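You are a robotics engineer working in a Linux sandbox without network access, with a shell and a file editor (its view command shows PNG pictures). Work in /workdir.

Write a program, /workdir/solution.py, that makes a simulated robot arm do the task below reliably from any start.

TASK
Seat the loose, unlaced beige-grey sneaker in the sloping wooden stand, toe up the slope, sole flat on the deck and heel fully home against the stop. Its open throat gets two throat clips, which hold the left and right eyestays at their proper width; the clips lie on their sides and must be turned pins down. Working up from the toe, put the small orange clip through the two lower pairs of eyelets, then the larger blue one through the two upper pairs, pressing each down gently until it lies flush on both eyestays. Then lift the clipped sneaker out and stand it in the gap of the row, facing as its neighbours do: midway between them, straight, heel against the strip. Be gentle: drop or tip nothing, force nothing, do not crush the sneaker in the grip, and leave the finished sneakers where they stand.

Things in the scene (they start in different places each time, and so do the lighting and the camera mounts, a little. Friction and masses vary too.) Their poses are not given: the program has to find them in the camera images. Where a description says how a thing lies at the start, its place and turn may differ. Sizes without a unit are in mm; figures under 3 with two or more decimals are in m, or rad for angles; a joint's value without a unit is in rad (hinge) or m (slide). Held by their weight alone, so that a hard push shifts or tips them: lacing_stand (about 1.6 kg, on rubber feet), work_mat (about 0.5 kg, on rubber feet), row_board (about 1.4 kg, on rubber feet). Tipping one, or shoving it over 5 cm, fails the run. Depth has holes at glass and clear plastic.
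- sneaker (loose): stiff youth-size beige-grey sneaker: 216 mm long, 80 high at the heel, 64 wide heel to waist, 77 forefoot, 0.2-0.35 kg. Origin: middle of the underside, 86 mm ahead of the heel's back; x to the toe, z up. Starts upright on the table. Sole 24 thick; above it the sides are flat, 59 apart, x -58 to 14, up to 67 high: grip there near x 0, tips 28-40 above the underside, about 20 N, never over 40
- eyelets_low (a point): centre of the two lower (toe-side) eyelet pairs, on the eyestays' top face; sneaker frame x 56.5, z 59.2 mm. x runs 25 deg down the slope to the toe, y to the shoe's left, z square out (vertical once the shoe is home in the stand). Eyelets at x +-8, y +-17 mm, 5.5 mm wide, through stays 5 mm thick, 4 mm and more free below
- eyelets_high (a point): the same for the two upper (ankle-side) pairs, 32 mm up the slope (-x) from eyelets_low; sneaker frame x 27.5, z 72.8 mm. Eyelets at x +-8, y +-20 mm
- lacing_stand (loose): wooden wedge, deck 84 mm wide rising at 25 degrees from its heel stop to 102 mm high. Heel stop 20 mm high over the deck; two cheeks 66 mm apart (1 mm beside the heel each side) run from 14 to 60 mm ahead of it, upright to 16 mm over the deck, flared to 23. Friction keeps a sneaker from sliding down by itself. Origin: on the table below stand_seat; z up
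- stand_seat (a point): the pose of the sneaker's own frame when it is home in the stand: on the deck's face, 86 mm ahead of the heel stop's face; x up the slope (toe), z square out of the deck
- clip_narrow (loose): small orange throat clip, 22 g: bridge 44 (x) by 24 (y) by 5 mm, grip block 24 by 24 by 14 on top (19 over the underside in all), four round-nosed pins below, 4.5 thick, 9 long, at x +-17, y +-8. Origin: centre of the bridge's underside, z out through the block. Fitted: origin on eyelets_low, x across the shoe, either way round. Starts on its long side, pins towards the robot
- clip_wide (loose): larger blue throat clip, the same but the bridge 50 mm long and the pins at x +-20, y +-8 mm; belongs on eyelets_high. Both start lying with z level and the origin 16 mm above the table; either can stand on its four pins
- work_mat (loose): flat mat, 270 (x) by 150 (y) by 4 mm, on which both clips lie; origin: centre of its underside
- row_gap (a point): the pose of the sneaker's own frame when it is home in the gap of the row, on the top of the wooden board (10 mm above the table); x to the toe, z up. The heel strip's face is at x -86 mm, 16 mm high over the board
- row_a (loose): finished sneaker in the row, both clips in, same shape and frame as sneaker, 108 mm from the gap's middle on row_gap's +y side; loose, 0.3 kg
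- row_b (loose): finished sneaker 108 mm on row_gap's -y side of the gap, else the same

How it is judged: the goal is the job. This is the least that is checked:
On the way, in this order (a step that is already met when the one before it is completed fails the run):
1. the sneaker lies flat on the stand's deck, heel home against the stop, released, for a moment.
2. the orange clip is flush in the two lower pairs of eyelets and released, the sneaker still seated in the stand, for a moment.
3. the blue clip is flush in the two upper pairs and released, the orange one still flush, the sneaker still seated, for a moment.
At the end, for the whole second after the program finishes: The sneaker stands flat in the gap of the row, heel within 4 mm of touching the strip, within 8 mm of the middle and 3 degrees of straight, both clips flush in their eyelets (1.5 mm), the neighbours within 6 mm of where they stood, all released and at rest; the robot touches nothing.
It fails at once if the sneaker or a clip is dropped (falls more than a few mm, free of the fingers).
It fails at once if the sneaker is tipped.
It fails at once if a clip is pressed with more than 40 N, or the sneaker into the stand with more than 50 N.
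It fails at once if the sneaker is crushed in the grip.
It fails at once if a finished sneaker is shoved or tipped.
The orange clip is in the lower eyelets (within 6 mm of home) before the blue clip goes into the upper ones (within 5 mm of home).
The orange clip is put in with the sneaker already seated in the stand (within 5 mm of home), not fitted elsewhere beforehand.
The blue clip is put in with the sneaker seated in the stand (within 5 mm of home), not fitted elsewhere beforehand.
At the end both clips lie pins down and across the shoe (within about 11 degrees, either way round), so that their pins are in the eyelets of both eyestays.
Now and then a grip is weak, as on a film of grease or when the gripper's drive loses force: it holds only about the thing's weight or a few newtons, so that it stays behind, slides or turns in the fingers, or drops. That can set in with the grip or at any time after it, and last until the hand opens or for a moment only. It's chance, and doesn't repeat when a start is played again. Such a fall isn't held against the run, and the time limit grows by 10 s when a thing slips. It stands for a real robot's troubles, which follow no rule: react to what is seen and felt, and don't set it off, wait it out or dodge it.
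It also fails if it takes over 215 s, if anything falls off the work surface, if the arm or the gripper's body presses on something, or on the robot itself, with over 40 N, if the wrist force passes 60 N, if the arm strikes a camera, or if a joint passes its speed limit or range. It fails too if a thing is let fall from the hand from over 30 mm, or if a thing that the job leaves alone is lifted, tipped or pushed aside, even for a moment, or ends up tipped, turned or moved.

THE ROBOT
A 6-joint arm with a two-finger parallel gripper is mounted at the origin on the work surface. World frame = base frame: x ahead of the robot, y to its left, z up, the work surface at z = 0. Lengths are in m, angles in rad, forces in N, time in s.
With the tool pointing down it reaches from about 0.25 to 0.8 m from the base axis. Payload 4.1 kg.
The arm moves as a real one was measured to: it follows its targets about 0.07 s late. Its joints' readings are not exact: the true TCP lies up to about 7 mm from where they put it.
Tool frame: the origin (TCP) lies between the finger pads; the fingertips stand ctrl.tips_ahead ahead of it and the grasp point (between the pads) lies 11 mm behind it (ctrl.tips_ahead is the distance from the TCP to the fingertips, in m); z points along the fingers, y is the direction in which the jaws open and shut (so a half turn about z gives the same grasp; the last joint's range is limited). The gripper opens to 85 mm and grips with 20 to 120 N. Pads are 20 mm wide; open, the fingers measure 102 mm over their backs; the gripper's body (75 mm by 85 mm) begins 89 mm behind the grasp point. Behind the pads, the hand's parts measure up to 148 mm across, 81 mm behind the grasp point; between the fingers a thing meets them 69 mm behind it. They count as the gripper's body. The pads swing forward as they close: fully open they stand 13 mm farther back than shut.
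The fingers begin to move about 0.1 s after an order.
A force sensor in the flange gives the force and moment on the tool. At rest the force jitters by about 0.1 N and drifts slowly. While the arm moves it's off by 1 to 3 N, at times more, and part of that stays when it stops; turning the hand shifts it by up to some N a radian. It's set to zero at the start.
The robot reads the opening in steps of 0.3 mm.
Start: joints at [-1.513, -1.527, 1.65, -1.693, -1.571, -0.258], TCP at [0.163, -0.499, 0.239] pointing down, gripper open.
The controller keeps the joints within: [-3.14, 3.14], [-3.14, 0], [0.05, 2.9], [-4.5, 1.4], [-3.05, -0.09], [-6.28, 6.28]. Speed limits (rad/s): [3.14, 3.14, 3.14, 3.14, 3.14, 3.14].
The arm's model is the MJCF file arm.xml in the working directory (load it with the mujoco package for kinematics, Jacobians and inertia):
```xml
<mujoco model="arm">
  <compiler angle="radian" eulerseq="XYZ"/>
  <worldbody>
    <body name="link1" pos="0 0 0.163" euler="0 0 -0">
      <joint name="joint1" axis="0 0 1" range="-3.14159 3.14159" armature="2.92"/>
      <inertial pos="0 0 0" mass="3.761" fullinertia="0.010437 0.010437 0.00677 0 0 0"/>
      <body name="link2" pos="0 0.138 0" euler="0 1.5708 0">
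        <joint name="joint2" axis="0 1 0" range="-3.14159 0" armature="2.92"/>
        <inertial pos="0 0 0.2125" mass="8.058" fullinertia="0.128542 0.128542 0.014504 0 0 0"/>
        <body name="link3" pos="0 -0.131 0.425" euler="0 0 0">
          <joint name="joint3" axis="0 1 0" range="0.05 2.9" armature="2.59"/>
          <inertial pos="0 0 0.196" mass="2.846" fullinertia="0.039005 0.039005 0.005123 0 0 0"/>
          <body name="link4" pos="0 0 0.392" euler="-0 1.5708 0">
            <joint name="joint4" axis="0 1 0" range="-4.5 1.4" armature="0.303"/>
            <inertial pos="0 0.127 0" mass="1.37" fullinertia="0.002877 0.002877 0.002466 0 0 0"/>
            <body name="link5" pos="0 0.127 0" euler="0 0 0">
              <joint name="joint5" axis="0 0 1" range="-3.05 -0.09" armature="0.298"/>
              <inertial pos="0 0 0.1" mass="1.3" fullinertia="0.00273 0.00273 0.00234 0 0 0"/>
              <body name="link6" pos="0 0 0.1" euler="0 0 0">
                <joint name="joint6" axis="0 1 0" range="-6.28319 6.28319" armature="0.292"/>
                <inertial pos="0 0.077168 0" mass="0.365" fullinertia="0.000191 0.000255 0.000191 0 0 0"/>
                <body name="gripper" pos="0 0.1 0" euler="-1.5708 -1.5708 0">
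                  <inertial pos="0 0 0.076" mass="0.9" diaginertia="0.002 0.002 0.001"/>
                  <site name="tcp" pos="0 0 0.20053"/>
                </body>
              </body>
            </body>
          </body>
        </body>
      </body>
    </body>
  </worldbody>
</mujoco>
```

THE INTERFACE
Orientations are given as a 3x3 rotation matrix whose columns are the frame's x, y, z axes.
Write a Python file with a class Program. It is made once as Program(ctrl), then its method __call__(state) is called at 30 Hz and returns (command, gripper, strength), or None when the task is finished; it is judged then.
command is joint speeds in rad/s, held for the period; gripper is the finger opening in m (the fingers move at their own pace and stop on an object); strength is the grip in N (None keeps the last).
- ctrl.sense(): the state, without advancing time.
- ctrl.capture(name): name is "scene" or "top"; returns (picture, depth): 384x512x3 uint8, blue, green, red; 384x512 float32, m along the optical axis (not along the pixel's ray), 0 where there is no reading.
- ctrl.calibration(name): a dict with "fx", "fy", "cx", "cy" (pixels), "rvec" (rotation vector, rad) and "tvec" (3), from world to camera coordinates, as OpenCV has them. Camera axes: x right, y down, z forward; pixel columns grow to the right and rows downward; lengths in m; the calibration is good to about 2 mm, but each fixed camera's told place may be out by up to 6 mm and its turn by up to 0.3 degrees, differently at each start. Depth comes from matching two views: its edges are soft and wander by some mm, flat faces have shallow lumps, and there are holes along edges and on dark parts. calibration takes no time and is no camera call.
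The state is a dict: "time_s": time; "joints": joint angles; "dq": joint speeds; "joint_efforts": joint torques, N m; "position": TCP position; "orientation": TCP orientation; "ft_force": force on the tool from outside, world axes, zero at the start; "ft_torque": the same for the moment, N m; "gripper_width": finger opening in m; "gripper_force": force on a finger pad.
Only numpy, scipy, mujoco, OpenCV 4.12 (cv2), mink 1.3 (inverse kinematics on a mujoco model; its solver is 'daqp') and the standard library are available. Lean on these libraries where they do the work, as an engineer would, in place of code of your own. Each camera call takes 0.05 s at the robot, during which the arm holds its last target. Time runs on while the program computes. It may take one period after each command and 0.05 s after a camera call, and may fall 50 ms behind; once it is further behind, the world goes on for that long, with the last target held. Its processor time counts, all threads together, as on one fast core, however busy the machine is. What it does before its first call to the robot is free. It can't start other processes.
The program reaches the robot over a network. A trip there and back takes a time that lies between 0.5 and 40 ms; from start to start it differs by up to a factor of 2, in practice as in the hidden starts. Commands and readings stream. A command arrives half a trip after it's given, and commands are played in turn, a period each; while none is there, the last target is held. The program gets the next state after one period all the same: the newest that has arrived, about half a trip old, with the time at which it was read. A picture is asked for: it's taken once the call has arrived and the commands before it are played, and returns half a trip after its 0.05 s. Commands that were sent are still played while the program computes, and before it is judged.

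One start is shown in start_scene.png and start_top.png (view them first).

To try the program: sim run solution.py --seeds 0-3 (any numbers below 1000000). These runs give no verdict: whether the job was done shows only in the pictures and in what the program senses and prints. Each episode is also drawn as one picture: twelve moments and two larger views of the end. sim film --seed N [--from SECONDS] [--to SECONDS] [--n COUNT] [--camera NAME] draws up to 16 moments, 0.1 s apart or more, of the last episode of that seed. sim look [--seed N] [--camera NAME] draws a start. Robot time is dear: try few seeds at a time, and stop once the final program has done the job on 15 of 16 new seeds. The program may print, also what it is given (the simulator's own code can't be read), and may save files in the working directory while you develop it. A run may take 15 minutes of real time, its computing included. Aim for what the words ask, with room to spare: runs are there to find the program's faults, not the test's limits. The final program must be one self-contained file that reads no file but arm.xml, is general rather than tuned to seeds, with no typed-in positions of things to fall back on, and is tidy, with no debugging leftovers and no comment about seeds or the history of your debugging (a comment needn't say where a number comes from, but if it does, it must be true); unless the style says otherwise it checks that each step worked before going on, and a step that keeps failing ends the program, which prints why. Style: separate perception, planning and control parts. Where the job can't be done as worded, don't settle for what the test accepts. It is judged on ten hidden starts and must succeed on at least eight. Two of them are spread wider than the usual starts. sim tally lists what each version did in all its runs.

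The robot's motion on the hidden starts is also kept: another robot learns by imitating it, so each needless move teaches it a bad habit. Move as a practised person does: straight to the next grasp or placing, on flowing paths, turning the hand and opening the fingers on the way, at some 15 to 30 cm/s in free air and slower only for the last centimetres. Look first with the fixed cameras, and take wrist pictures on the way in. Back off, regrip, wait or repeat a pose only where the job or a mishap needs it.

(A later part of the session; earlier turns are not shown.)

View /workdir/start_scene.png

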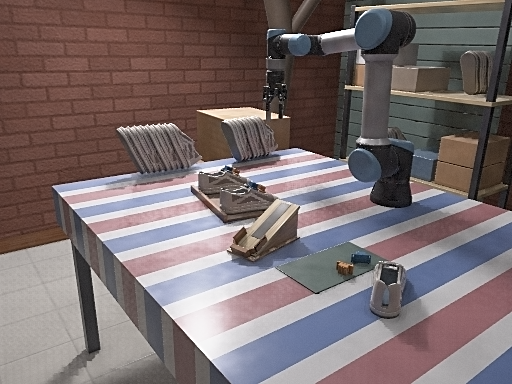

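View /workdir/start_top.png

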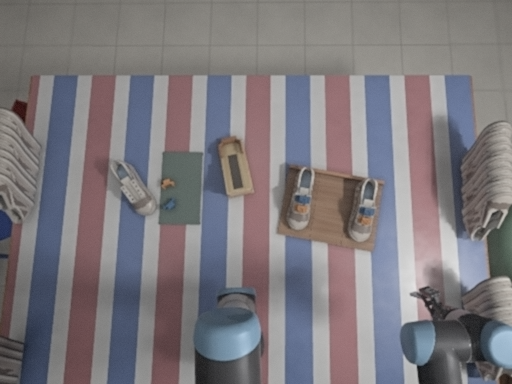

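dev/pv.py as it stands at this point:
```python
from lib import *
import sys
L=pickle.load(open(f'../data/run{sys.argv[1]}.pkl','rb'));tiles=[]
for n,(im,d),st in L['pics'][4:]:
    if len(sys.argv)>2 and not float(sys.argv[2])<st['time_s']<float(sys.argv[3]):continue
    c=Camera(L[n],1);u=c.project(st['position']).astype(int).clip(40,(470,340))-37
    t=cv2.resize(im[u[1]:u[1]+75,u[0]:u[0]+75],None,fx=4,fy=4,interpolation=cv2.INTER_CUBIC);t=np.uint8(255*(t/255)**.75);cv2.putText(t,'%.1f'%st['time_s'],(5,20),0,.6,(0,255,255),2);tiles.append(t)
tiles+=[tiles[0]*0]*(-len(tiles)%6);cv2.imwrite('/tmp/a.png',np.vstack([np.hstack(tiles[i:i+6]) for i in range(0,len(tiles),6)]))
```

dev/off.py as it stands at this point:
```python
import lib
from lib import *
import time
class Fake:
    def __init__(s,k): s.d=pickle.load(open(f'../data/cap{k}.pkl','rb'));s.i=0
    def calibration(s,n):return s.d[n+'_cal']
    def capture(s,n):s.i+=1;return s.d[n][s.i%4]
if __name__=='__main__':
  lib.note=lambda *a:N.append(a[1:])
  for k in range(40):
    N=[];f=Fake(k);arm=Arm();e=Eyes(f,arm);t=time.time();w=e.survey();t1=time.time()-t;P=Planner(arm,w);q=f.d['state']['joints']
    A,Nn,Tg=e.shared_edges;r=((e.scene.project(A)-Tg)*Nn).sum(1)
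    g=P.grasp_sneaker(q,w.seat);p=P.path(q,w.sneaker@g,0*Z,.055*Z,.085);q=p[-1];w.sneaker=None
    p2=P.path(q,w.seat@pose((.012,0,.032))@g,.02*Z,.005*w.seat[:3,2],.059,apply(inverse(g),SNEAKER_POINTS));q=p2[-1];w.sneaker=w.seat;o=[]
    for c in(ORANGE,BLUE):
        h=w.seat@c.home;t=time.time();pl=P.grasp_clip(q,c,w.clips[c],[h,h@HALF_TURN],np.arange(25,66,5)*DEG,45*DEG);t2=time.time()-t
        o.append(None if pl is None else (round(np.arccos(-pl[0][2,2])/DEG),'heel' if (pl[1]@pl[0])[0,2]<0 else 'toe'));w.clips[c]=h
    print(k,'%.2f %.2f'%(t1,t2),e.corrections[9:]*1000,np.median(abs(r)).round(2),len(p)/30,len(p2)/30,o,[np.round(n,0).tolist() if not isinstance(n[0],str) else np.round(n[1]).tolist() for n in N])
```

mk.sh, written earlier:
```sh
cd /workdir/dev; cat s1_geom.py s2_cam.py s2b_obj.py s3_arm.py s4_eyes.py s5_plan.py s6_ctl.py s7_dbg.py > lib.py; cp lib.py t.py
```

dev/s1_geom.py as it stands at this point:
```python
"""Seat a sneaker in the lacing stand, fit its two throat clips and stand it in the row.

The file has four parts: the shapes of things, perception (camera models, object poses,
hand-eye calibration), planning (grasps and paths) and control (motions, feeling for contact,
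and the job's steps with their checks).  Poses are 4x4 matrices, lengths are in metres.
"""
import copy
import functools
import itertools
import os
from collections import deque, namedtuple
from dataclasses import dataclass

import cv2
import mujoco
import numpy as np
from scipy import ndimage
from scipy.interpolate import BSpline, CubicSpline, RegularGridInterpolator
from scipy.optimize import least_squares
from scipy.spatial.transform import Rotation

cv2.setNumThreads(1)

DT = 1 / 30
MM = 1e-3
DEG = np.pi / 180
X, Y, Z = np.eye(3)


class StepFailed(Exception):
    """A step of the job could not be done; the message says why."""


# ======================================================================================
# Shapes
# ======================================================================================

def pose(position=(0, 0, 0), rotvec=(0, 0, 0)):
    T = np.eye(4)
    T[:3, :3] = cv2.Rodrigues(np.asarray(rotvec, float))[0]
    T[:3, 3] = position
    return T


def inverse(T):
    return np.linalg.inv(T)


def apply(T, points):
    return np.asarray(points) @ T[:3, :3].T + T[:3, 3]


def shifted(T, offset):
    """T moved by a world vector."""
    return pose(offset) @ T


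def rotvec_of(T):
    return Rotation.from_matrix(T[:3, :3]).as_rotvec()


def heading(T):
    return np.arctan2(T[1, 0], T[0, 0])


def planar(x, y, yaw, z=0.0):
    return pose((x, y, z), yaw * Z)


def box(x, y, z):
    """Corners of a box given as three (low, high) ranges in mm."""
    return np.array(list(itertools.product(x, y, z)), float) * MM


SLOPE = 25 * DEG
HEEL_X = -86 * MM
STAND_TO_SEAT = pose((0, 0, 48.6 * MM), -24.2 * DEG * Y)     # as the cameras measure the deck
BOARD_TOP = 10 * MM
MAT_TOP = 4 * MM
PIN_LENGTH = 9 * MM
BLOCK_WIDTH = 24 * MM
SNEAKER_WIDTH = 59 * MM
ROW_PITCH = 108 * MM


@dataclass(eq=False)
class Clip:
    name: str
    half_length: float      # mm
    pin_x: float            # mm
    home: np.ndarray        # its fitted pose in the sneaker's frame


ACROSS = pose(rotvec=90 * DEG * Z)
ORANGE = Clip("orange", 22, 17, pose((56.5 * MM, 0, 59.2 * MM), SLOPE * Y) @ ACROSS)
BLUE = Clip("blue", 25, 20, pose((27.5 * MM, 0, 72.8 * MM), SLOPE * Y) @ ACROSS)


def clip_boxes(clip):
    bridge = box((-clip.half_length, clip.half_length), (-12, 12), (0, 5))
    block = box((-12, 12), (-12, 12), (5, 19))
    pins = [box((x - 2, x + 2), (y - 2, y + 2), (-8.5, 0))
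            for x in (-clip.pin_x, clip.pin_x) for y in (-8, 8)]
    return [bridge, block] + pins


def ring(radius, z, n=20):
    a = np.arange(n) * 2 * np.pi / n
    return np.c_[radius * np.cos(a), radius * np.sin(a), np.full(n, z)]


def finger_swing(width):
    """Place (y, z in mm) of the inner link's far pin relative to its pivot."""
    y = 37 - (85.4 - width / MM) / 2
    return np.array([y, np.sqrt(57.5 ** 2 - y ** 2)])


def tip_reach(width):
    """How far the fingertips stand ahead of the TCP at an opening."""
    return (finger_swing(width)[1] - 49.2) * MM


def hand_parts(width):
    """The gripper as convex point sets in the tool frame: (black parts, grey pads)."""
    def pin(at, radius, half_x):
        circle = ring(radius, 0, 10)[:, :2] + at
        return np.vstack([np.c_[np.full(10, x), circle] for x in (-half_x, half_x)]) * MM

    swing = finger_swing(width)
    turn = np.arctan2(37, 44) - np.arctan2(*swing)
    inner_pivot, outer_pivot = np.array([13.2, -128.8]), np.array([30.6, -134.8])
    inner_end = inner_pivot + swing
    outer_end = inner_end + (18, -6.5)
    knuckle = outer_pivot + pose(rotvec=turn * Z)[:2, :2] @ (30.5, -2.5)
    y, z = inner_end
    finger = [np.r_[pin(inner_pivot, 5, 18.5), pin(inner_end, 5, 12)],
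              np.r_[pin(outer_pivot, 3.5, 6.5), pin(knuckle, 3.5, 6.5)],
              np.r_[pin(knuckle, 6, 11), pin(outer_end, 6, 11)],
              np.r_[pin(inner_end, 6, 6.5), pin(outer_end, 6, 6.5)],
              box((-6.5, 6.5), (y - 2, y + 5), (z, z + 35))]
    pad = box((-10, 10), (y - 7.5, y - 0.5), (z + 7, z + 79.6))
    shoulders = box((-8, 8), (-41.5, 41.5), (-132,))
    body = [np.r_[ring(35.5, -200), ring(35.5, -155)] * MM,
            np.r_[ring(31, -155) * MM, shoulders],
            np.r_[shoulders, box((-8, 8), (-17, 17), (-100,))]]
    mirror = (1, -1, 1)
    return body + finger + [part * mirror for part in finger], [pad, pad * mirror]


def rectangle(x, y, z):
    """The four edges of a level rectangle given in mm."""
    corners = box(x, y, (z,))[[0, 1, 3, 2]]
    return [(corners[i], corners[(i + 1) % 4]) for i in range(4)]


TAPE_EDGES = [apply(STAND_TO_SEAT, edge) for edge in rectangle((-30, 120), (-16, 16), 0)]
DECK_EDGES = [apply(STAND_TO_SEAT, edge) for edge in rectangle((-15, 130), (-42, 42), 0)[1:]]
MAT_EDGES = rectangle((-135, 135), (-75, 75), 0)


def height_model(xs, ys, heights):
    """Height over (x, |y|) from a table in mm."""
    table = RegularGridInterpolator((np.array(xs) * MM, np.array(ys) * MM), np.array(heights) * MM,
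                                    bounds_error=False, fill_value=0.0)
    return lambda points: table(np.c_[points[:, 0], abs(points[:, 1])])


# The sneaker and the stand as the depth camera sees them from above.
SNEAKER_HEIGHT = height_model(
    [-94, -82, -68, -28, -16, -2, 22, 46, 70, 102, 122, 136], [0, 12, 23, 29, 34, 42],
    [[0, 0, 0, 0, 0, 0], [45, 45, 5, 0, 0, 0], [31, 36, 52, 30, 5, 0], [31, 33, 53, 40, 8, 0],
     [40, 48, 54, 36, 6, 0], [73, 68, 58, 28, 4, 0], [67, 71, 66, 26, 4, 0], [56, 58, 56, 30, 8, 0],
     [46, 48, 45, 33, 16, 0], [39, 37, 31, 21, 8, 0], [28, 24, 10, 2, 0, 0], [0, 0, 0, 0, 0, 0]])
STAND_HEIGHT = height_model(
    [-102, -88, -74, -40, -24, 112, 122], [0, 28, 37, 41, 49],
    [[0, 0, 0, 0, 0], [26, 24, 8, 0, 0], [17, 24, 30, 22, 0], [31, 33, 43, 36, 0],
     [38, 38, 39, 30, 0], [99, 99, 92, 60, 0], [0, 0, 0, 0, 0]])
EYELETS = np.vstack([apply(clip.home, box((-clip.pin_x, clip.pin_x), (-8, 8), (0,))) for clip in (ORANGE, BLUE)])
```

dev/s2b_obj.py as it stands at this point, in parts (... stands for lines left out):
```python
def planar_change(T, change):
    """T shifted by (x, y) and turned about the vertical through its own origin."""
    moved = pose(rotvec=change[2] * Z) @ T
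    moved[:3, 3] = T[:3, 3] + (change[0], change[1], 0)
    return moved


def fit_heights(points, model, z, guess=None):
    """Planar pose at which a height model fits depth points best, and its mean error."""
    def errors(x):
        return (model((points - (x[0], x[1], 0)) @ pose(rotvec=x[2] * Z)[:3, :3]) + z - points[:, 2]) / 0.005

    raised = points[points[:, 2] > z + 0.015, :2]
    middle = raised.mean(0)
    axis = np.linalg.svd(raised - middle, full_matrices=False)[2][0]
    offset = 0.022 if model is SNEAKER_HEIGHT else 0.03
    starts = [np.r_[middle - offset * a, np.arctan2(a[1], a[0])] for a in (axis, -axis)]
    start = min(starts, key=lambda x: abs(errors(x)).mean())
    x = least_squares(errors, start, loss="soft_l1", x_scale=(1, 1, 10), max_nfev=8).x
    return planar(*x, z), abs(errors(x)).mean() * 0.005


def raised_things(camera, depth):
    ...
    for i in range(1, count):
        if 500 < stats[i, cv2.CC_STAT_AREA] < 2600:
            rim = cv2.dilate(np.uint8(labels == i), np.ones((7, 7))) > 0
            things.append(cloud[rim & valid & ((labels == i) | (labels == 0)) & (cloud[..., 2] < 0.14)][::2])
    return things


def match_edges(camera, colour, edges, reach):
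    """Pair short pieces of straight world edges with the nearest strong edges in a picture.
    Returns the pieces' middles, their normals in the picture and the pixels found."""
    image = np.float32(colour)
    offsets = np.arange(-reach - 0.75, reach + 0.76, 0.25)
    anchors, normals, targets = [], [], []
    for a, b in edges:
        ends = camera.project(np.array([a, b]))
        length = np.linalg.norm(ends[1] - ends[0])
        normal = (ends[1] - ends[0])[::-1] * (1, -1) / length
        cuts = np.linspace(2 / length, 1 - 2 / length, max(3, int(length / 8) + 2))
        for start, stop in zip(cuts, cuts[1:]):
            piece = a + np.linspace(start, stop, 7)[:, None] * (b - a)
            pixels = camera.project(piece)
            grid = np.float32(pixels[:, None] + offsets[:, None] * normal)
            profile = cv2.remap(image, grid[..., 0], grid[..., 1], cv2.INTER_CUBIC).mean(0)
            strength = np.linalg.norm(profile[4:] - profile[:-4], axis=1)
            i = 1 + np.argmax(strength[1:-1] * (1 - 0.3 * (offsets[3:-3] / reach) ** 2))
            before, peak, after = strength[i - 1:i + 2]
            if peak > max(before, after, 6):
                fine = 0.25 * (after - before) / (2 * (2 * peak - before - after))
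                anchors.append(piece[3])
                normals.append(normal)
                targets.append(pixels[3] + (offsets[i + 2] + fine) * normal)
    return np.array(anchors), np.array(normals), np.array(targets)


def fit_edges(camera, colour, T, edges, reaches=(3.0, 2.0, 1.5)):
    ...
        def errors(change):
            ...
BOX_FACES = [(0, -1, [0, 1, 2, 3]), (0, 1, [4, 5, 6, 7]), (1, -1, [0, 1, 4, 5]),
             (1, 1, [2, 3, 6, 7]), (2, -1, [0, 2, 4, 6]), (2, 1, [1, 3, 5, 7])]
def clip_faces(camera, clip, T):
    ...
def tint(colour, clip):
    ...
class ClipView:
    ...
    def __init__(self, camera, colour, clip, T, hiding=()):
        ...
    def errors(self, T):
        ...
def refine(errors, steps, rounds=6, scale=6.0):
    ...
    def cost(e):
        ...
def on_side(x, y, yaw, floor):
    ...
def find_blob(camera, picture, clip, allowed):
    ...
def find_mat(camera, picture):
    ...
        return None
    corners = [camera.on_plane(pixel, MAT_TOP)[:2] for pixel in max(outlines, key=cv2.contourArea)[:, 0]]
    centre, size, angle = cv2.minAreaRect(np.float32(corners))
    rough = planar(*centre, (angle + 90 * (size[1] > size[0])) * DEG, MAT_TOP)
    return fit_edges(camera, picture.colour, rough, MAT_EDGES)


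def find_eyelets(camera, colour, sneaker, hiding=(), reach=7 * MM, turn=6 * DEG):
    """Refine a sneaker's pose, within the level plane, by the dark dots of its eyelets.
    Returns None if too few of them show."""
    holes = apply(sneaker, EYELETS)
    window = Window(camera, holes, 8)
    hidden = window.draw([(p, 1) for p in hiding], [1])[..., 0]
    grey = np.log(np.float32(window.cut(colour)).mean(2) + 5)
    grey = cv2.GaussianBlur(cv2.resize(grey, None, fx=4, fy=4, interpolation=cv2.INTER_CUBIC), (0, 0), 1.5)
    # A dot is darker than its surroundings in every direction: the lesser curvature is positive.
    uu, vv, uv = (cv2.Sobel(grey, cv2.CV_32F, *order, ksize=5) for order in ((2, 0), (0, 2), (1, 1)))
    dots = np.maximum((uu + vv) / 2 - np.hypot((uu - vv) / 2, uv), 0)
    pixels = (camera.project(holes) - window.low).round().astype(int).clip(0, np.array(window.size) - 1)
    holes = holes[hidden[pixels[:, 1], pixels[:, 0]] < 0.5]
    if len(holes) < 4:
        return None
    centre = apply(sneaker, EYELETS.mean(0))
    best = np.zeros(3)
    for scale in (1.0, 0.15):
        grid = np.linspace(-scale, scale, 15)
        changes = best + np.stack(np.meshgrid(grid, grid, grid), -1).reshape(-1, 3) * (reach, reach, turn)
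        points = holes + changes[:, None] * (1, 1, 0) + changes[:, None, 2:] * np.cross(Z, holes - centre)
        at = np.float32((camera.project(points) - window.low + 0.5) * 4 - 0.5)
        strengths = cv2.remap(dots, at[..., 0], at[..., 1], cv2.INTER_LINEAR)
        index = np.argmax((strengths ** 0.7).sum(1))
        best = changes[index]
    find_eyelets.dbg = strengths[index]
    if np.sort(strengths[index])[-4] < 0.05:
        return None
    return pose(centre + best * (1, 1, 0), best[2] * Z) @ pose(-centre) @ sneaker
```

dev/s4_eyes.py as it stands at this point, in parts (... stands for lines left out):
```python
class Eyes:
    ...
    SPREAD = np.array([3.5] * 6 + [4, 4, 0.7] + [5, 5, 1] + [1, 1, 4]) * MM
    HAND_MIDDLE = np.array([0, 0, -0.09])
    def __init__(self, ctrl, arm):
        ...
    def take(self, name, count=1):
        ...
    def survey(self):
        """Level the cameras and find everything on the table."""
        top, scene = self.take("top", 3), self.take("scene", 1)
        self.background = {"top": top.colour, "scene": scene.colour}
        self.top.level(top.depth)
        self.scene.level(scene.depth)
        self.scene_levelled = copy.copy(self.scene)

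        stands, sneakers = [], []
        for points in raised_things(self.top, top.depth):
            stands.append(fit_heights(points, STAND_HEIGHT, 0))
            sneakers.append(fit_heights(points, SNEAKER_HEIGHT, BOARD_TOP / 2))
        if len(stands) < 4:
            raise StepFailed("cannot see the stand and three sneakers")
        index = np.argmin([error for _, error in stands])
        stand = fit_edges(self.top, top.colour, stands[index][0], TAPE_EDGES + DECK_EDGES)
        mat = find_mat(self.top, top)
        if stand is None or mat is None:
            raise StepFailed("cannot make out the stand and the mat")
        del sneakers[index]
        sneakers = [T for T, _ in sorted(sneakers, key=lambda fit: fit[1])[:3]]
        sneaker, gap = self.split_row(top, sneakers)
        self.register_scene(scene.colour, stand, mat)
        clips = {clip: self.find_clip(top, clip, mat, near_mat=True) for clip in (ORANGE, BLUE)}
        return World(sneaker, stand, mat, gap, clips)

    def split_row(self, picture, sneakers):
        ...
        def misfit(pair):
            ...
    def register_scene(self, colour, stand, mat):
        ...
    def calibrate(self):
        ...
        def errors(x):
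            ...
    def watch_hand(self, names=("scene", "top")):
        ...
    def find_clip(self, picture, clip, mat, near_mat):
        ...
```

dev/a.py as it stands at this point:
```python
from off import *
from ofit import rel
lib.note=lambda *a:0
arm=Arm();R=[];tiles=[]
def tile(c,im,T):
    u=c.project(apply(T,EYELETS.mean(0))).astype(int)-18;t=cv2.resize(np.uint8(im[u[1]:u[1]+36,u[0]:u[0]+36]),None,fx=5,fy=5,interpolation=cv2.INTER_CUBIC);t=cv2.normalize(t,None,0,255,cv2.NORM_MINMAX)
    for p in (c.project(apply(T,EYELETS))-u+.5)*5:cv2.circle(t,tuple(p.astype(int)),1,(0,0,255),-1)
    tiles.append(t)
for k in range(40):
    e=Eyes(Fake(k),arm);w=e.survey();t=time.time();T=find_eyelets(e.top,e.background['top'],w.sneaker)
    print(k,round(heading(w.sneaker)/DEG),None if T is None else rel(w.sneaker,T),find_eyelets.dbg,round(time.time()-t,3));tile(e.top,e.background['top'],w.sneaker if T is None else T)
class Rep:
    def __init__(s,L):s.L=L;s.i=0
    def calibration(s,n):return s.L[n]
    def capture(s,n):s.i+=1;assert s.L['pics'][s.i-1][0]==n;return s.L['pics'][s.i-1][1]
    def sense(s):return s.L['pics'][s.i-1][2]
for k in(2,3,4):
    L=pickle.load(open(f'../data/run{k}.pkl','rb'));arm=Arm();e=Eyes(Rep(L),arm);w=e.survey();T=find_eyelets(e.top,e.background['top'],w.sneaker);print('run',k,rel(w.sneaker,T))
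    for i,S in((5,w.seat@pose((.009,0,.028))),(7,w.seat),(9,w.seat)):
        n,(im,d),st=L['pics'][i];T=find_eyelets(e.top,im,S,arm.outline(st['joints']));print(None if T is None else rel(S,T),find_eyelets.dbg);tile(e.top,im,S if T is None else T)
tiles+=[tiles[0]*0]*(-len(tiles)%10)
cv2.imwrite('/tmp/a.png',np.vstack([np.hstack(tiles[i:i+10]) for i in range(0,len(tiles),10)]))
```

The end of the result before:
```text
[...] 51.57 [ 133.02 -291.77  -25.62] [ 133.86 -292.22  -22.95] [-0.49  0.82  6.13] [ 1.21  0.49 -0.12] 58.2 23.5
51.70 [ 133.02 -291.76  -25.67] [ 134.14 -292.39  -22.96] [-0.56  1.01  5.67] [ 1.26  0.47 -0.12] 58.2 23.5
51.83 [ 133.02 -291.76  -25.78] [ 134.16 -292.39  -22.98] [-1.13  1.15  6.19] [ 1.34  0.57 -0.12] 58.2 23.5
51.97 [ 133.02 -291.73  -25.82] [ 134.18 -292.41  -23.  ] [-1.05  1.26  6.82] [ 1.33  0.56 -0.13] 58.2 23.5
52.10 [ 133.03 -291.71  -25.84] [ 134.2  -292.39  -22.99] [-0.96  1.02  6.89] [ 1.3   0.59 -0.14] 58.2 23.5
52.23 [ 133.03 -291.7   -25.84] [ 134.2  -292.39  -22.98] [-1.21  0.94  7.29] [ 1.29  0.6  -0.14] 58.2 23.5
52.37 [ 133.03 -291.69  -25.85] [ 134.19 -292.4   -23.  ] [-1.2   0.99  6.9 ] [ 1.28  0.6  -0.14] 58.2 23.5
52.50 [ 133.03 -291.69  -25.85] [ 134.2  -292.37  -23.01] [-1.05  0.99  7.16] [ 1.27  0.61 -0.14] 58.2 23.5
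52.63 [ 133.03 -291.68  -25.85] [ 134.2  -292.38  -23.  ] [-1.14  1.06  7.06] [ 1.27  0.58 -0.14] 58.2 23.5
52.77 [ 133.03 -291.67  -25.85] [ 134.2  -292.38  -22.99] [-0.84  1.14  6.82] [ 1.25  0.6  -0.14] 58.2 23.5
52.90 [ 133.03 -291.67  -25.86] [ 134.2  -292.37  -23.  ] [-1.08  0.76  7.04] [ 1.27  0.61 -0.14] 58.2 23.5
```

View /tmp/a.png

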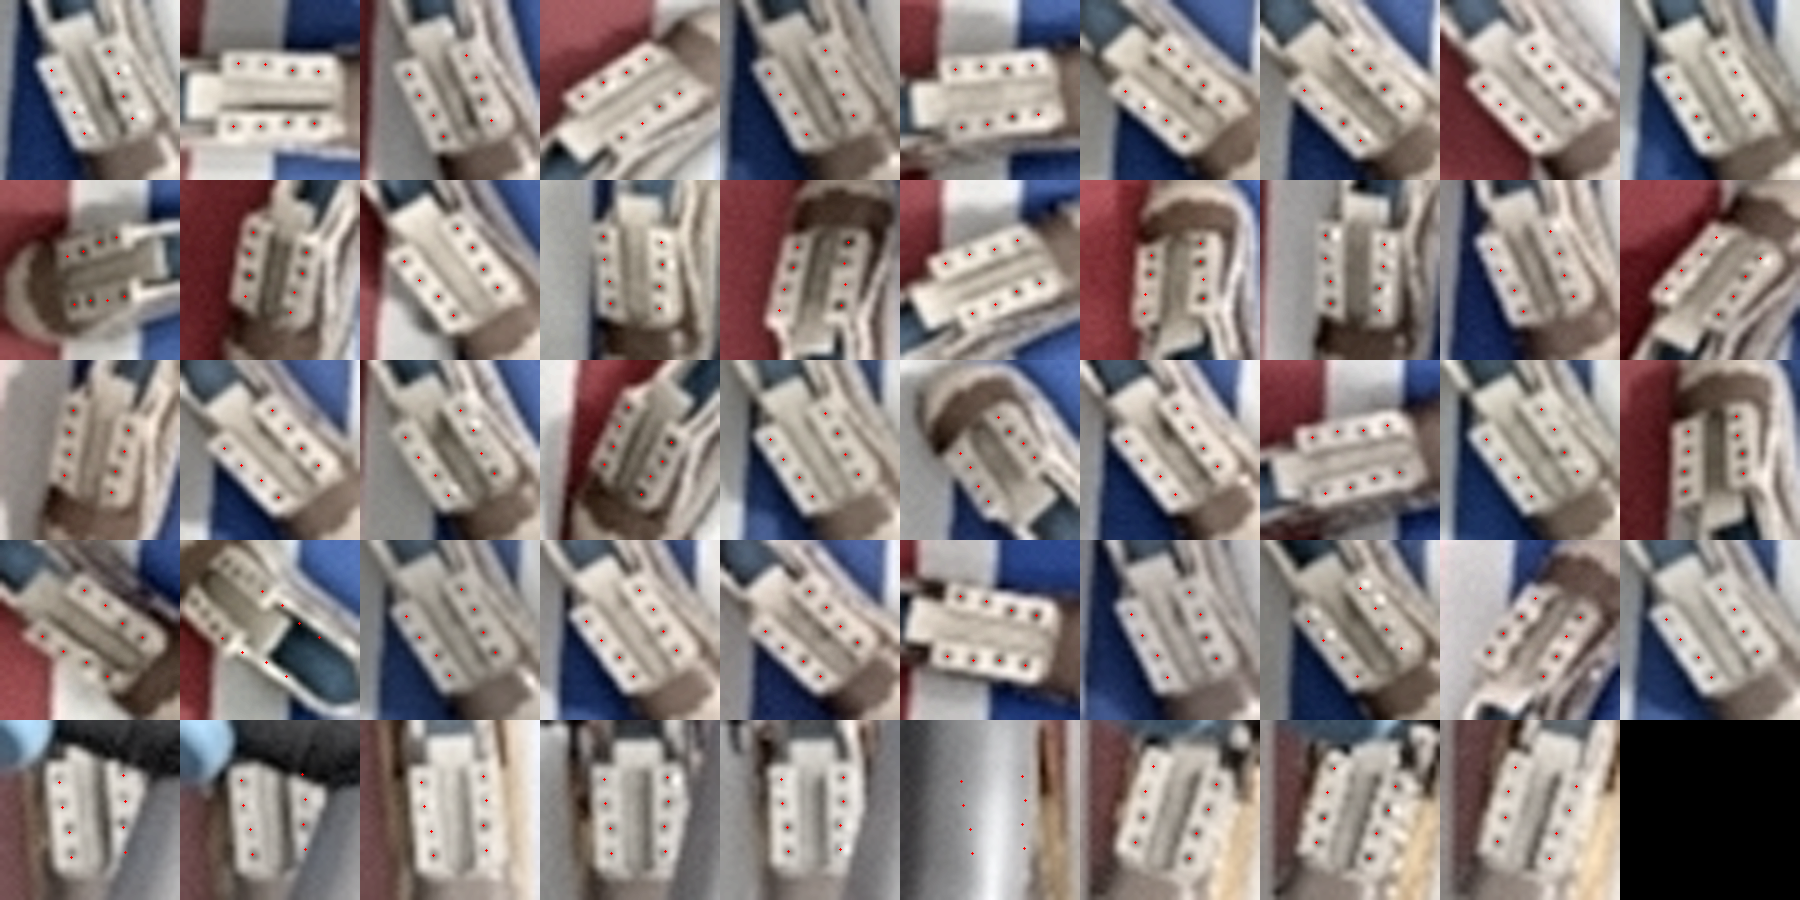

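```bash
cd /workdir/dev; python pv.py 4 44 60; sim film --seed 2 --from 48 --to 53 --n 6 --camera scene
```

View /tmp/a.png

View /workdir/pics/film_50_2.png

```text
picture: /workdir/dev/pics/part_0_2.png
```

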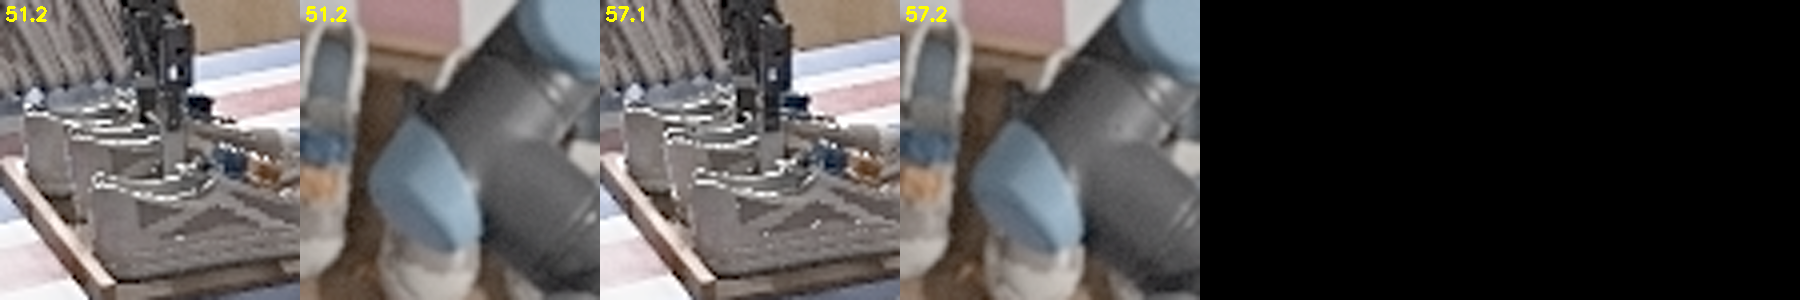

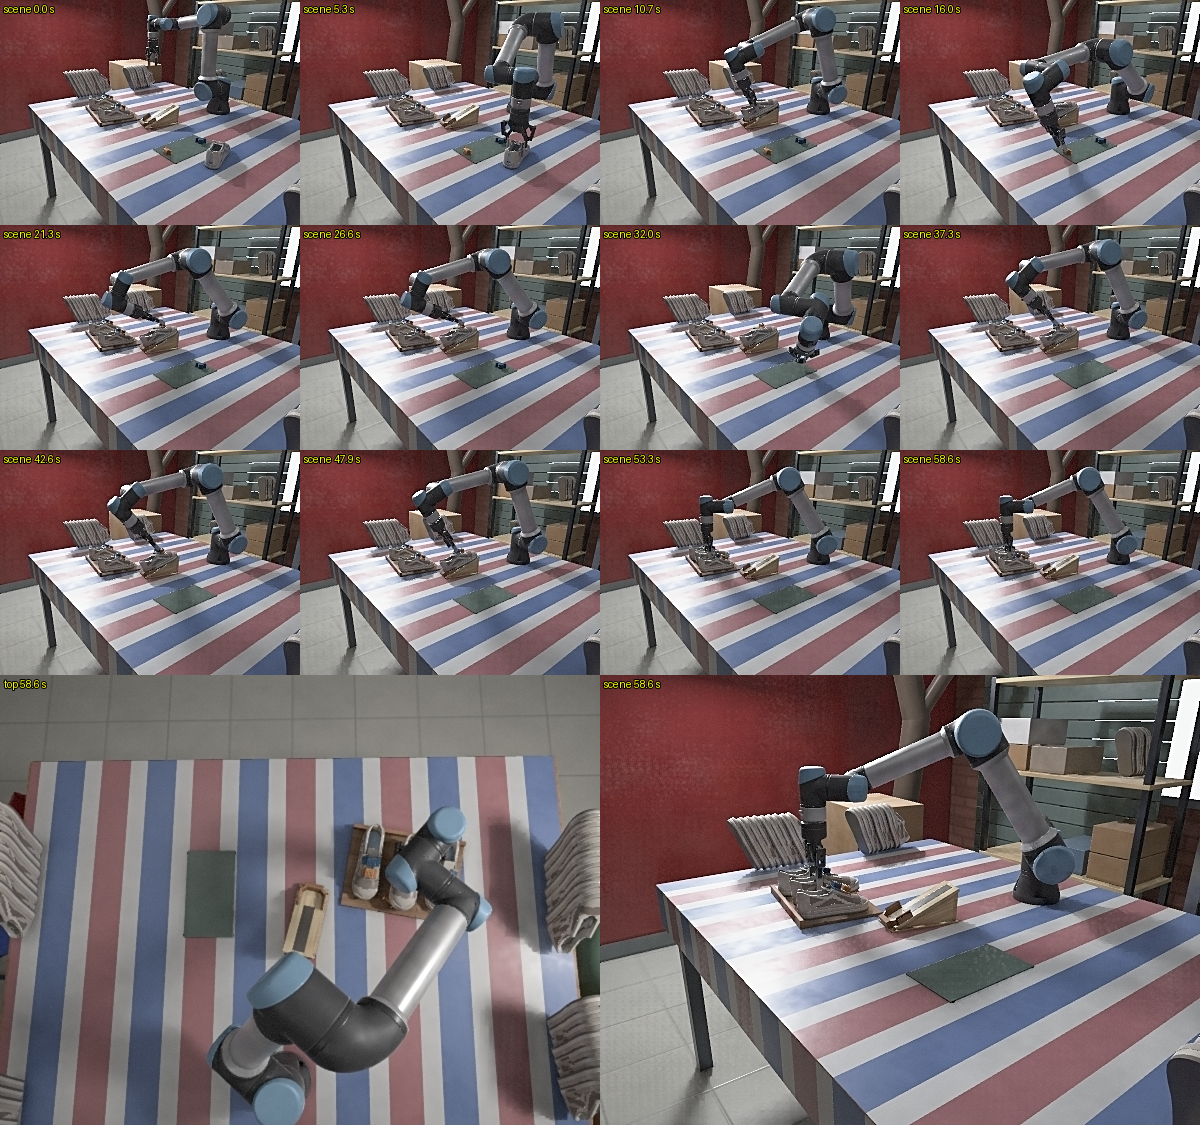

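```bash
cd /workdir/dev; python - <<'E'
s=open('s1_geom.py').read()
a=s.index("def height_model");b=s.index("EYELETS = ")
s=s[:a]+'''def sneaker_distance_field():
    """Signed distance to the sneaker's surface, as a function of points in its frame."""
    step, low = 2.5, np.array([-130.0, -80.0, -40.0])
    x, y, z = np.meshgrid(*[np.arange(a, b, step) for a, b in zip(low, (175, 82, 125))], indexing="ij")
    half = np.interp(x, [-86, -82, -72, -55, 20, 70, 95, 112, 124, 130], [0, 15, 26, 32, 32, 38.5, 36, 29, 17, 0])
    top = np.interp(x, [-86, -72, -50, -15, -8, 12, 78, 100, 120, 130], [80, 78, 67, 67, 76, 78, 48, 41, 34, 24])
    shoulder = np.interp(x, [20, 80], [0, 14]) * (y / (half + 1)) ** 2
    upper = (abs(y) < half - 2.5) & (z < top - shoulder)
    opening = (x < -10) & (abs(y) < half - 10) & (z > 30)
    solid = (z > 0) & (((abs(y) < half) & (z < 24)) | (upper & ~opening))
    field = ndimage.distance_transform_edt(~solid) - ndimage.distance_transform_edt(solid)
    field = (field - 0.5 * np.sign(field)) * step * MM
    return lambda points: ndimage.map_coordinates(field, ((points / MM - low) / step).T, order=1, mode="nearest")


sneaker_distance = sneaker_distance_field()
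'''+s[b:]
open('s1_geom.py','w').write(s)
s=open('s2b_obj.py').read()
a=s.index("def fit_heights");b=s.index("def match_edges")
s=s[:a]+'''PLANAR, IN_JAWS, FREE = [0, 1, 5], [0, 2, 4], [0, 1, 2, 3, 4, 5]


def fit_sneaker(points, T, axes):
    """Move a sneaker along some of its own six axes to fit depth points.  Returns (misfit, pose)."""
    local = apply(inverse(T), points)
    units = np.array([1, 1, 1, 12, 12, 12]) * MM

    def change(x):
        six = np.zeros(6)
        six[axes] = x * units[axes]
        return pose(40 * MM * Z + six[:3], six[3:]) @ pose(-40 * MM * Z)

    def errors(x):
        return sneaker_distance(apply(inverse(change(x)), local)) / MM

    x, _ = refine(errors, np.full(len(axes), 2.0), rounds=12, scale=5.0)
    return np.minimum(abs(errors(x)), 12).mean() * MM, T @ change(x)


def long_axis(points):
    middle = points.mean(0)
    return middle, np.linalg.svd(points[:, :2] - middle[:2], full_matrices=False)[2][0]


def sneaker_guesses(points, floor):
    middle, axis = long_axis(points)
    return [planar(*(middle[:2] - 0.02 * a), np.arctan2(a[1], a[0]), floor) for a in (axis, -axis)]


def guess_stand(points):
    """How far points are from being a slope like the deck, and the stand's pose if they are."""
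    middle, axis = long_axis(points)
    along = (points[:, :2] - middle[:2]) @ axis
    axis = axis * np.sign(along @ points[:, 2])
    rise = (points[:, :2] - middle[:2]) @ axis * np.tan(SLOPE)
    origin = middle[:2] - axis * (np.percentile(rise, 98) / np.tan(SLOPE) - 0.113) * -1
    return np.median(abs(points[:, 2] - middle[2] - rise)), planar(*origin, np.arctan2(axis[1], axis[0]))


def raised_things(camera, depth, valid):
    """Depth points of each thing of about a sneaker's size, among the valid pixels."""
    cloud = camera.cloud(depth)
    raised = valid & (depth > 0) & within_reach(cloud) & (cloud[..., 2] > 0.027) & (cloud[..., 2] < 0.19)
    mask = ndimage.binary_fill_holes(cv2.morphologyEx(np.uint8(raised), cv2.MORPH_CLOSE, np.ones((3, 3))))
    mask = cv2.morphologyEx(np.uint8(mask), cv2.MORPH_OPEN, np.ones((6, 6)))
    count, labels, stats, _ = cv2.connectedComponentsWithStats(mask, connectivity=4)
    return [cloud[raised & (labels == i)] for i in range(1, count) if 500 < stats[i, cv2.CC_STAT_AREA] < 2600]


'''.replace("middle[:2] - axis * (np.percentile(rise, 98) / np.tan(SLOPE) - 0.113) * -1","middle[:2] + axis * (np.percentile(rise, 98) / np.tan(SLOPE) - 0.113)")+s[b:]
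open('s2b_obj.py','w').write(s)
s=open('s4_eyes.py').read()
a=s.index("        stands, sneakers = [], []");b=s.index("        self.register_scene(scene.colour")
s=s[:a]+'''        things = raised_things(self.top, top.depth, True)
        if len(things) < 4:
            raise StepFailed("cannot see the stand and three sneakers")
        slopes = [guess_stand(points) for points in things]
        index = np.argmin([misfit for misfit, _ in slopes])
        stand = fit_edges(self.top, top.colour, slopes[index][1], TAPE_EDGES + DECK_EDGES)
        note("stand", (inverse(slopes[index][1]) @ stand)[:2, 3] / MM, np.array([m for m, _ in slopes]) / MM)
        mat = find_mat(self.top, top)
        if stand is None or mat is None:
            raise StepFailed("cannot make out the stand and the mat")
        del things[index]
        fits = [best_of(fit_sneaker(points[::3], T, PLANAR + [2]) for T in sneaker_guesses(points, 0.005))
                for points in things]
        sneaker, gap = self.split_row(top, [T for _, T in sorted(fits, key=lambda fit: fit[0])[:3]])
        self.dbg = things, fits, sneaker
        sneaker = find_eyelets(self.top, top.colour, sneaker, otherwise=sneaker)
'''+s[b:]
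open('s4_eyes.py','w').write(s)
s=open('s2b_obj.py').read()
s=s.replace("reach=7 * MM, turn=6 * DEG):","reach=7 * MM, turn=6 * DEG, otherwise=None):").replace("Returns None if too few of them show.","Returns `otherwise` if too few of them show.")
s=s.replace("len(holes) < 4:\n        return None","len(holes) < 4:\n        return otherwise").replace("[-4] < 0.05:\n        return None","[-4] < 0.2:\n        return otherwise")
s=s.replace("PLANAR, IN_JAWS",'''def best_of(fits):
    return min(fits, key=lambda fit: fit[0])


PLANAR, IN_JAWS''',1)
open('s2b_obj.py','w').write(s)
E
cat >> off.py <<'E'
class Rep:
    def __init__(s,L):s.L=L;s.i=0
    def calibration(s,n):return s.L[n]
    def capture(s,n):s.i+=1;assert s.L['pics'][s.i-1][0]==n;return s.L['pics'][s.i-1][1]
    def sense(s):return s.L['pics'][s.i-1][2]
def rel6(A,B):
    D=inverse(A)@B;return np.r_[D[:3,3]*1000,rotvec_of(D)/DEG]
E
sh mk.sh; cat > a.py <<'E'
from off import *
lib.note=lambda *a:N.append(a)
arm=Arm();R=[]
for k in range(40):
    N=[];f=Fake(k);e=Eyes(f,arm);t=time.time();w=e.survey();t=time.time()-t;things,fits,s0=e.dbg
    P=[]
    for n in('top','scene'):
        p=e.cameras[n].cloud(f.d[n][0][1]).reshape(-1,3);p=p[(p[:,2]>.012)];p=p[sneaker_distance(apply(inverse(s0),p))<.02];P.append(p[::4])
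    m,T=fit_sneaker(np.vstack(P),s0,PLANAR);m2,T2=fit_sneaker(np.vstack(P),s0,FREE);m3,T3=fit_sneaker(P[1],w.sneaker,IN_JAWS)
    mm=[round(fit_sneaker(np.vstack(P),g,PLANAR)[0]*1000,1) for g in sneaker_guesses(P[0],0)]
    r=np.r_[rel6(w.sneaker,s0)[[0,1,5]],rel6(w.sneaker,T)[[0,1,5]],rel6(w.sneaker,T2),rel6(w.sneaker,T3)[[0,2,4]]];R.append(r)
    print(k,round(t,2),N[0][1],np.sort(N[0][2])[:2],r.round(1),mm,np.sort(find_eyelets.dbg)[-4].round(2))
print(np.mean(R,0),np.std(R,0),sep='\n')
for k in(2,3,4):
    L=pickle.load(open(f'../data/run{k}.pkl','rb'));arm=Arm();e=Eyes(Rep(L),arm);w=e.survey();w.sneaker=None;w.clips={};ob=Obstacles(w.obstacles())
    for i,S in((4,w.seat@pose((.009,0,.027))),(6,w.seat),(len(L['pics'])-4,w.gap@pose((.01,0,.014)))):
        n,(im,d),st=L['pics'][i];p=e.scene.cloud(d).reshape(-1,3);p=p[np.linalg.norm(p-S[:3,3],axis=1)<.17];p=p[ob.to_all(p)>.008];p=p[sneaker_distance(apply(inverse(S),p))<.03]
        m,T=fit_sneaker(p,S,IN_JAWS);print(k,n,len(p),round(m*1000,1),rel6(S,T))
E
python a.py
```

```text
0 0.21 [-2.84 -5.55] [ 3.76 22.1 ] [-2.   1.   2.4 -2.  -1.8  2.2 -1.  -1.5 -2.2  0.4  0.4  2.3 -3.5 -0.3  2.5] [np.float64(3.2), np.float64(5.8)] 0.38
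1 0.23 [-3.96 -3.63] [ 3.63 21.93] [-2.3  2.4  1.  -1.9  0.9 -0.3  0.1  1.7 -2.4  0.5  0.1 -0.5 -0.8 -0.4  0.7] [np.float64(2.6), np.float64(5.2)] 0.73
2 0.18 [-4.29 -3.74] [ 3.13 21.14] [-2.5  0.9 -0.6 -2.  -0.2 -0.  -0.4 -0.1 -3.1  0.7  1.3  0.  -0.8 -2.7  2.3] [np.float64(3.3), np.float64(5.9)] 0.61
3 0.23 [-6.98 -4.66] [ 3.83 24.08] [ 0.1  1.3  2.7 -2.6 -1.4  0.6  1.3  0.9 -3.7  3.2  0.2  0.   2.  -4.5 -0.3] [np.float64(4.9), np.float64(2.6)] 0.79
4 0.21 [-3.42 -5.09] [ 2.86 21.65] [ 2.1  1.9  1.8 -2.8 -0.   1.3 -1.6 -0.  -2.   0.2  0.7  1.3 -2.7 -5.3  2.3] [np.float64(3.1), np.float64(5.8)] 0.44
5 0.23 [-2.35 -5.11] [ 2.89 23.22] [-2.1  2.5 -1.3 -2.4 -1.8  0.2  0.4  0.2 -3.4  2.4 -0.4 -0.5  2.2 -5.9 -0.7] [np.float64(2.6), np.float64(4.9)] 0.64
6 0.25 [-3.34 -4.61] [ 2.33 21.22] [-0.9  0.7  1.2 -2.3  1.   0.3 -1.3  2.2 -2.5  1.6  0.4  0.2 -4.2 -4.9  4.1] [np.float64(3.2), np.float64(5.7)] 0.61
7 0.21 [-4.83 -4.71] [ 4.97 20.88] [-1.7  2.1  2.  -1.3  1.6  2.2  0.2  3.1 -2.3  2.1  0.7  1.6 -0.3 -4.4  2.5] [np.float64(3.2), np.float64(5.7)] 0.57
8 0.22 [-2.55 -4.42] [ 4.81 22.73] [ 0.5  0.6  1.2 -1.7  1.4  0.5 -1.4  1.9 -0.9  0.5  0.   0.3 -2.9 -0.7  1.2] [np.float64(2.9), np.float64(5.5)] 0.76
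9 0.22 [-1.43 -5.56] [ 3.5  22.56] [ 0.2  2.3  0.5 -2.4  1.1  0.6 -1.5  0.1 -2.  -1.5 -0.2  0.8 -3.6 -6.6  5.3] [np.float64(3.2), np.float64(6.0)] 0.65
10 0.22 [-2.8  -3.84] [ 3.67 24.5 ] [ 3.  -1.1 -0.1  0.7 -1.2  0.4  3.4 -1.5 -2.9  0.2  0.1  0.3  3.  -2.3 -0.9] [np.float64(5.1), np.float64(2.7)] 0.74
11 0.25 [-4.12 -4.2 ] [ 3.19 23.79] [-0.4 -1.   0.1  0.2 -0.7  0.6  1.4 -2.5 -1.9 -2.9  0.4  1.   2.1 -1.4 -0.4] [np.float64(2.5), np.float64(5.3)] 0.81
12 0.21 [ 0.4  -4.32] [ 4.31 22.33] [-3.1  1.4 -0.1 -1.7 -0.1  0.3 -0.1  1.3 -3.4  2.2  1.   0.1 -2.5 -8.3  5.9] [np.float64(3.5), np.float64(5.9)] 0.93
13 0.28 [ 2.8  -5.37] [ 2.79 22.93] [ 1.1  1.6 -1.  -0.5 -0.9  0.1  0.7 -1.1 -2.1  0.2  0.1  0.1  0.6 -1.5 -0.7] [np.float64(2.5), np.float64(5.5)] 0.56
14 0.19 [-0.77 -5.16] [ 2.8  24.02] [ 2.2  0.4 -2.1  1.9  2.5 -0.7  2.3  3.6 -0.4  1.7  0.1 -0.9  1.9  0.9  0.4] [np.float64(5.5), np.float64(2.6)] 0.68
15 0.19 [-4.75 -4.4 ] [ 2.7 23.5] [ 1.   1.5 -0.7 -1.3 -0.8 -0.4  0.6  0.6 -2.   2.   0.2 -0.7  0.1 -2.3  1.1] [np.float64(2.4), np.float64(4.9)] 0.43
16 0.22 [ 1.02 -3.92] [ 4.4  24.54] [ 4.8 -1.1  0.5  1.9  1.2  0.2  3.3  2.4 -1.9  1.9 -0.8 -0.2  3.8 -2.3 -1.7] [np.float64(5.7), np.float64(2.6)] 0.74
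17 0.24 [ 0.5  -4.69] [ 4.46 23.76] [-1.   0.7  0.4 -0.3  1.8 -0.1  2.6 -0.1 -3.2 -2.7  0.1  0.4  5.9 -3.9 -0.6] [np.float64(2.8), np.float64(5.4)] 0.52
18 0.22 [-5.11 -5.83] [ 4.58 23.33] [-0.4  2.3 -1.3 -3.8 -0.1  0.1 -3.6 -0.5 -0.6 -0.4  0.5  0.2 -6.5 -5.1  5. ] [np.float64(3.0), np.float64(5.7)] 0.45
19 0.22 [-2.05 -5.14] [ 2.53 23.82] [ 2.3 -1.8  1.8 -3.9 -2.3  0.8 -0.3 -1.2 -3.7  1.2 -0.   0.5  0.  -5.8 -0.3] [np.float64(5.2), np.float64(2.7)] 0.38
20 0.22 [-2.39 -4.2 ] [ 3.23 24.2 ] [ 0.3 -0.5  1.2 -1.6  0.9  0.7 -0.5  0.6 -1.9 -0.3 -0.5  0.8 -0.  -2.3 -0.5] [np.float64(2.5), np.float64(5.2)] 0.57
21 0.2 [-1.97 -5.7 ] [ 4.51 21.67] [-0.3  0.7  0.6 -1.8  0.9 -0.1 -1.3  1.8 -1.2  1.5 -0.7 -0.2 -3.6 -3.9  2.9] [np.float64(3.2), np.float64(5.8)] 0.67
22 0.19 [-4.15 -2.85] [ 3.85 20.72] [ 1.6  1.7  1.8 -2.8  0.4  1.1 -2.1  1.4 -1.9  1.5 -0.1  1.  -4.2 -3.3  3.1] [np.float64(3.3), np.float64(6.3)] 0.49
23 0.21 [-3.31 -4.46] [ 3.61 24.87] [ 1.  -1.2 -1.2 -0.8 -0.7  0.8  1.4 -2.8 -2.7 -3.4 -0.1  1.4  0.8 -2.4 -0.5] [np.float64(2.6), np.float64(5.0)] 0.67
24 0.25 [-3.95 -4.38] [ 3.   22.97] [-2.3 -0.4  1.2 -2.8 -0.7  0.5 -1.9  0.9 -2.1  2.5  1.4  0.1 -4.8 -5.9  5.8] [np.float64(3.2), np.float64(6.1)] 0.71
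25 0.2 [-4.21 -4.36] [ 3.63 25.82] [ 4.2 -1.4 -0.9  2.  -0.3 -0.4  3.6 -2.2 -1.4 -2.6  0.3  0.3  4.  -0.8  0.5] [np.float64(5.4), np.float64(2.5)] 0.4
26 0.22 [-3.62 -6.13] [ 3.62 19.72] [ 0.1  0.9  0.9 -1.8 -1.   1.6  0.4  1.1 -3.8  3.3  0.6  1.3 -3.8 -8.8  7.1] [np.float64(3.6), np.float64(5.7)] 0.59
27 0.23 [-3.66 -3.78] [ 3.91 23.13] [-0.9  2.7 -0.1 -2.   0.9 -0.7 -0.2  1.5 -1.6  0.6  0.2 -1.  -1.6 -0.5  0.8] [np.float64(2.5), np.float64(4.9)] 0.53
28 0.25 [-3.54 -4.48] [ 3.43 22.6 ] [-0.1  0.3  1.8 -5.8 -0.9  1.8 -5.8 -0.6 -0.2  0.5  0.   1.7 -9.8 -4.5  5.5] [np.float64(3.3), np.float64(5.9)] 0.45
29 0.19 [-2.33 -5.65] [ 4.13 25.91] [ 5.1 -1.9  1.8  1.1  0.9 -1.   3.2  1.5 -1.6  0.9  0.1 -1.1  2.9 -2.3 -0.5] [np.float64(5.6), np.float64(2.6)] 0.75
30 0.23 [-3.68 -4.55] [ 2.73 21.24] [-0.4  1.8 -0.3 -4.8  0.5 -0.7 -4.6  1.2 -0.1  1.4 -0.8 -1.  -6.9 -2.7  1.4] [np.float64(3.0), np.float64(5.6)] 0.59
31 0.19 [-5.54 -5.8 ] [ 2.67 24.68] [ 2.9 -0.8  0.6  0.   0.5 -0.6  2.1 -1.9 -2.4 -3.7 -0.7  0.4  2.3 -2.6 -1.5] [np.float64(5.6), np.float64(2.5)] 0.54
32 0.22 [-3.96 -3.07] [ 4.19 21.79] [-0.7  1.5  0.9 -2.7  0.3  0.6 -2.   1.8 -1.5  2.6  0.1  0.3 -5.8 -5.8  5.5] [np.float64(3.2), np.float64(6.0)] 0.67
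33 0.21 [-3.33 -3.42] [ 3.85 22.3 ] [-1.7  1.1 -0.6 -4.1  1.4 -0.6 -3.2  1.3 -1.7 -0.1  0.1 -0.5 -4.8 -5.3  2.4] [np.float64(3.5), np.float64(6.0)] 0.68
34 0.18 [-2.76 -4.08] [ 4.26 22.48] [ 1.1  1.9  0.4 -1.9  0.9  0.3 -1.3  2.6 -1.8  2.9  0.2 -0.3 -5.3 -6.3  5.7] [np.float64(3.4), np.float64(5.9)] 0.61
35 0.24 [-4.21 -3.99] [ 3.37 19.61] [ 2.1  2.  -0.  -0.3  0.2 -1.2  1.5  1.3 -3.7  1.3 -1.5 -1.5  0.5 -3.5 -0.9] [np.float64(2.7), np.float64(5.2)] 0.78
36 0.2 [-3.54 -4.14] [ 3.97 21.52] [-2.7  1.3  0.1 -3.  -0.3 -0.  -2.2 -0.4 -1.5 -0.1  0.3  0.1 -3.3 -2.9  1.4] [np.float64(2.8), np.float64(5.8)] 0.56
37 0.22 [-1.64 -3.56] [ 3.84 21.41] [-0.4  2.6 -0.6 -3.8  2.  -0.5 -3.1  2.4 -2.   0.5  0.4 -0.3 -7.5 -7.   6.3] [np.float64(3.3), np.float64(5.9)] 0.26
38 0.19 [-2.65 -5.12] [ 5.07 24.94] [ 2.1 -1.   1.5  0.6  0.2  0.9  2.3  2.1 -2.   2.9 -0.5  0.3  1.9 -1.5 -0.6] [np.float64(5.4), np.float64(2.5)] 0.81
39 0.25 [-5.86 -3.66] [ 3.12 21.79] [-0.6  1.4 -0.1 -4.8  1.2 -0.8 -4.4  2.  -1.2  1.5  0.7 -0.9 -8.7 -6.5  7.6] [np.float64(3.3), np.float64(6.1)] 0.55
[ 0.29  0.79  0.43 -1.72  0.18  0.27 -0.33  0.63 -2.07  0.68  0.1   0.18 -1.61 -3.65  1.98]
[2.02 1.32 1.13 1.85 1.12 0.81 2.3  1.56 0.94 1.77 0.56 0.83 3.74 2.3  2.68]
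2 scene 1277 3.8 [-6.16  0.   -1.86 -0.    5.04  0.  ]
2 scene 979 4.0 [ 4.51  0.   -2.34 -0.    1.39 -0.  ]
2 scene 637 5.6 [ 0.03  0.    5.05 -0.   -0.56 -0.  ]
3 scene 1866 3.7 [ 5.38 -0.    2.13  0.    1.01  0.  ]
3 scene 1508 4.4 [-0.62  0.    7.6  -0.    3.34  0.  ]
3 scene 714 6.0 [-1.19 -0.   18.61  0.    8.95 -0.  ]
4 scene 1581 4.0 [ 3.34 -0.    0.76  0.    1.57 -0.  ]
4 scene 1259 5.4 [-3.38  0.    3.81  0.   -0.46 -0.  ]
4 scene 802 5.7 [-0.71  0.   15.36  0.    2.2  -0.  ]
```

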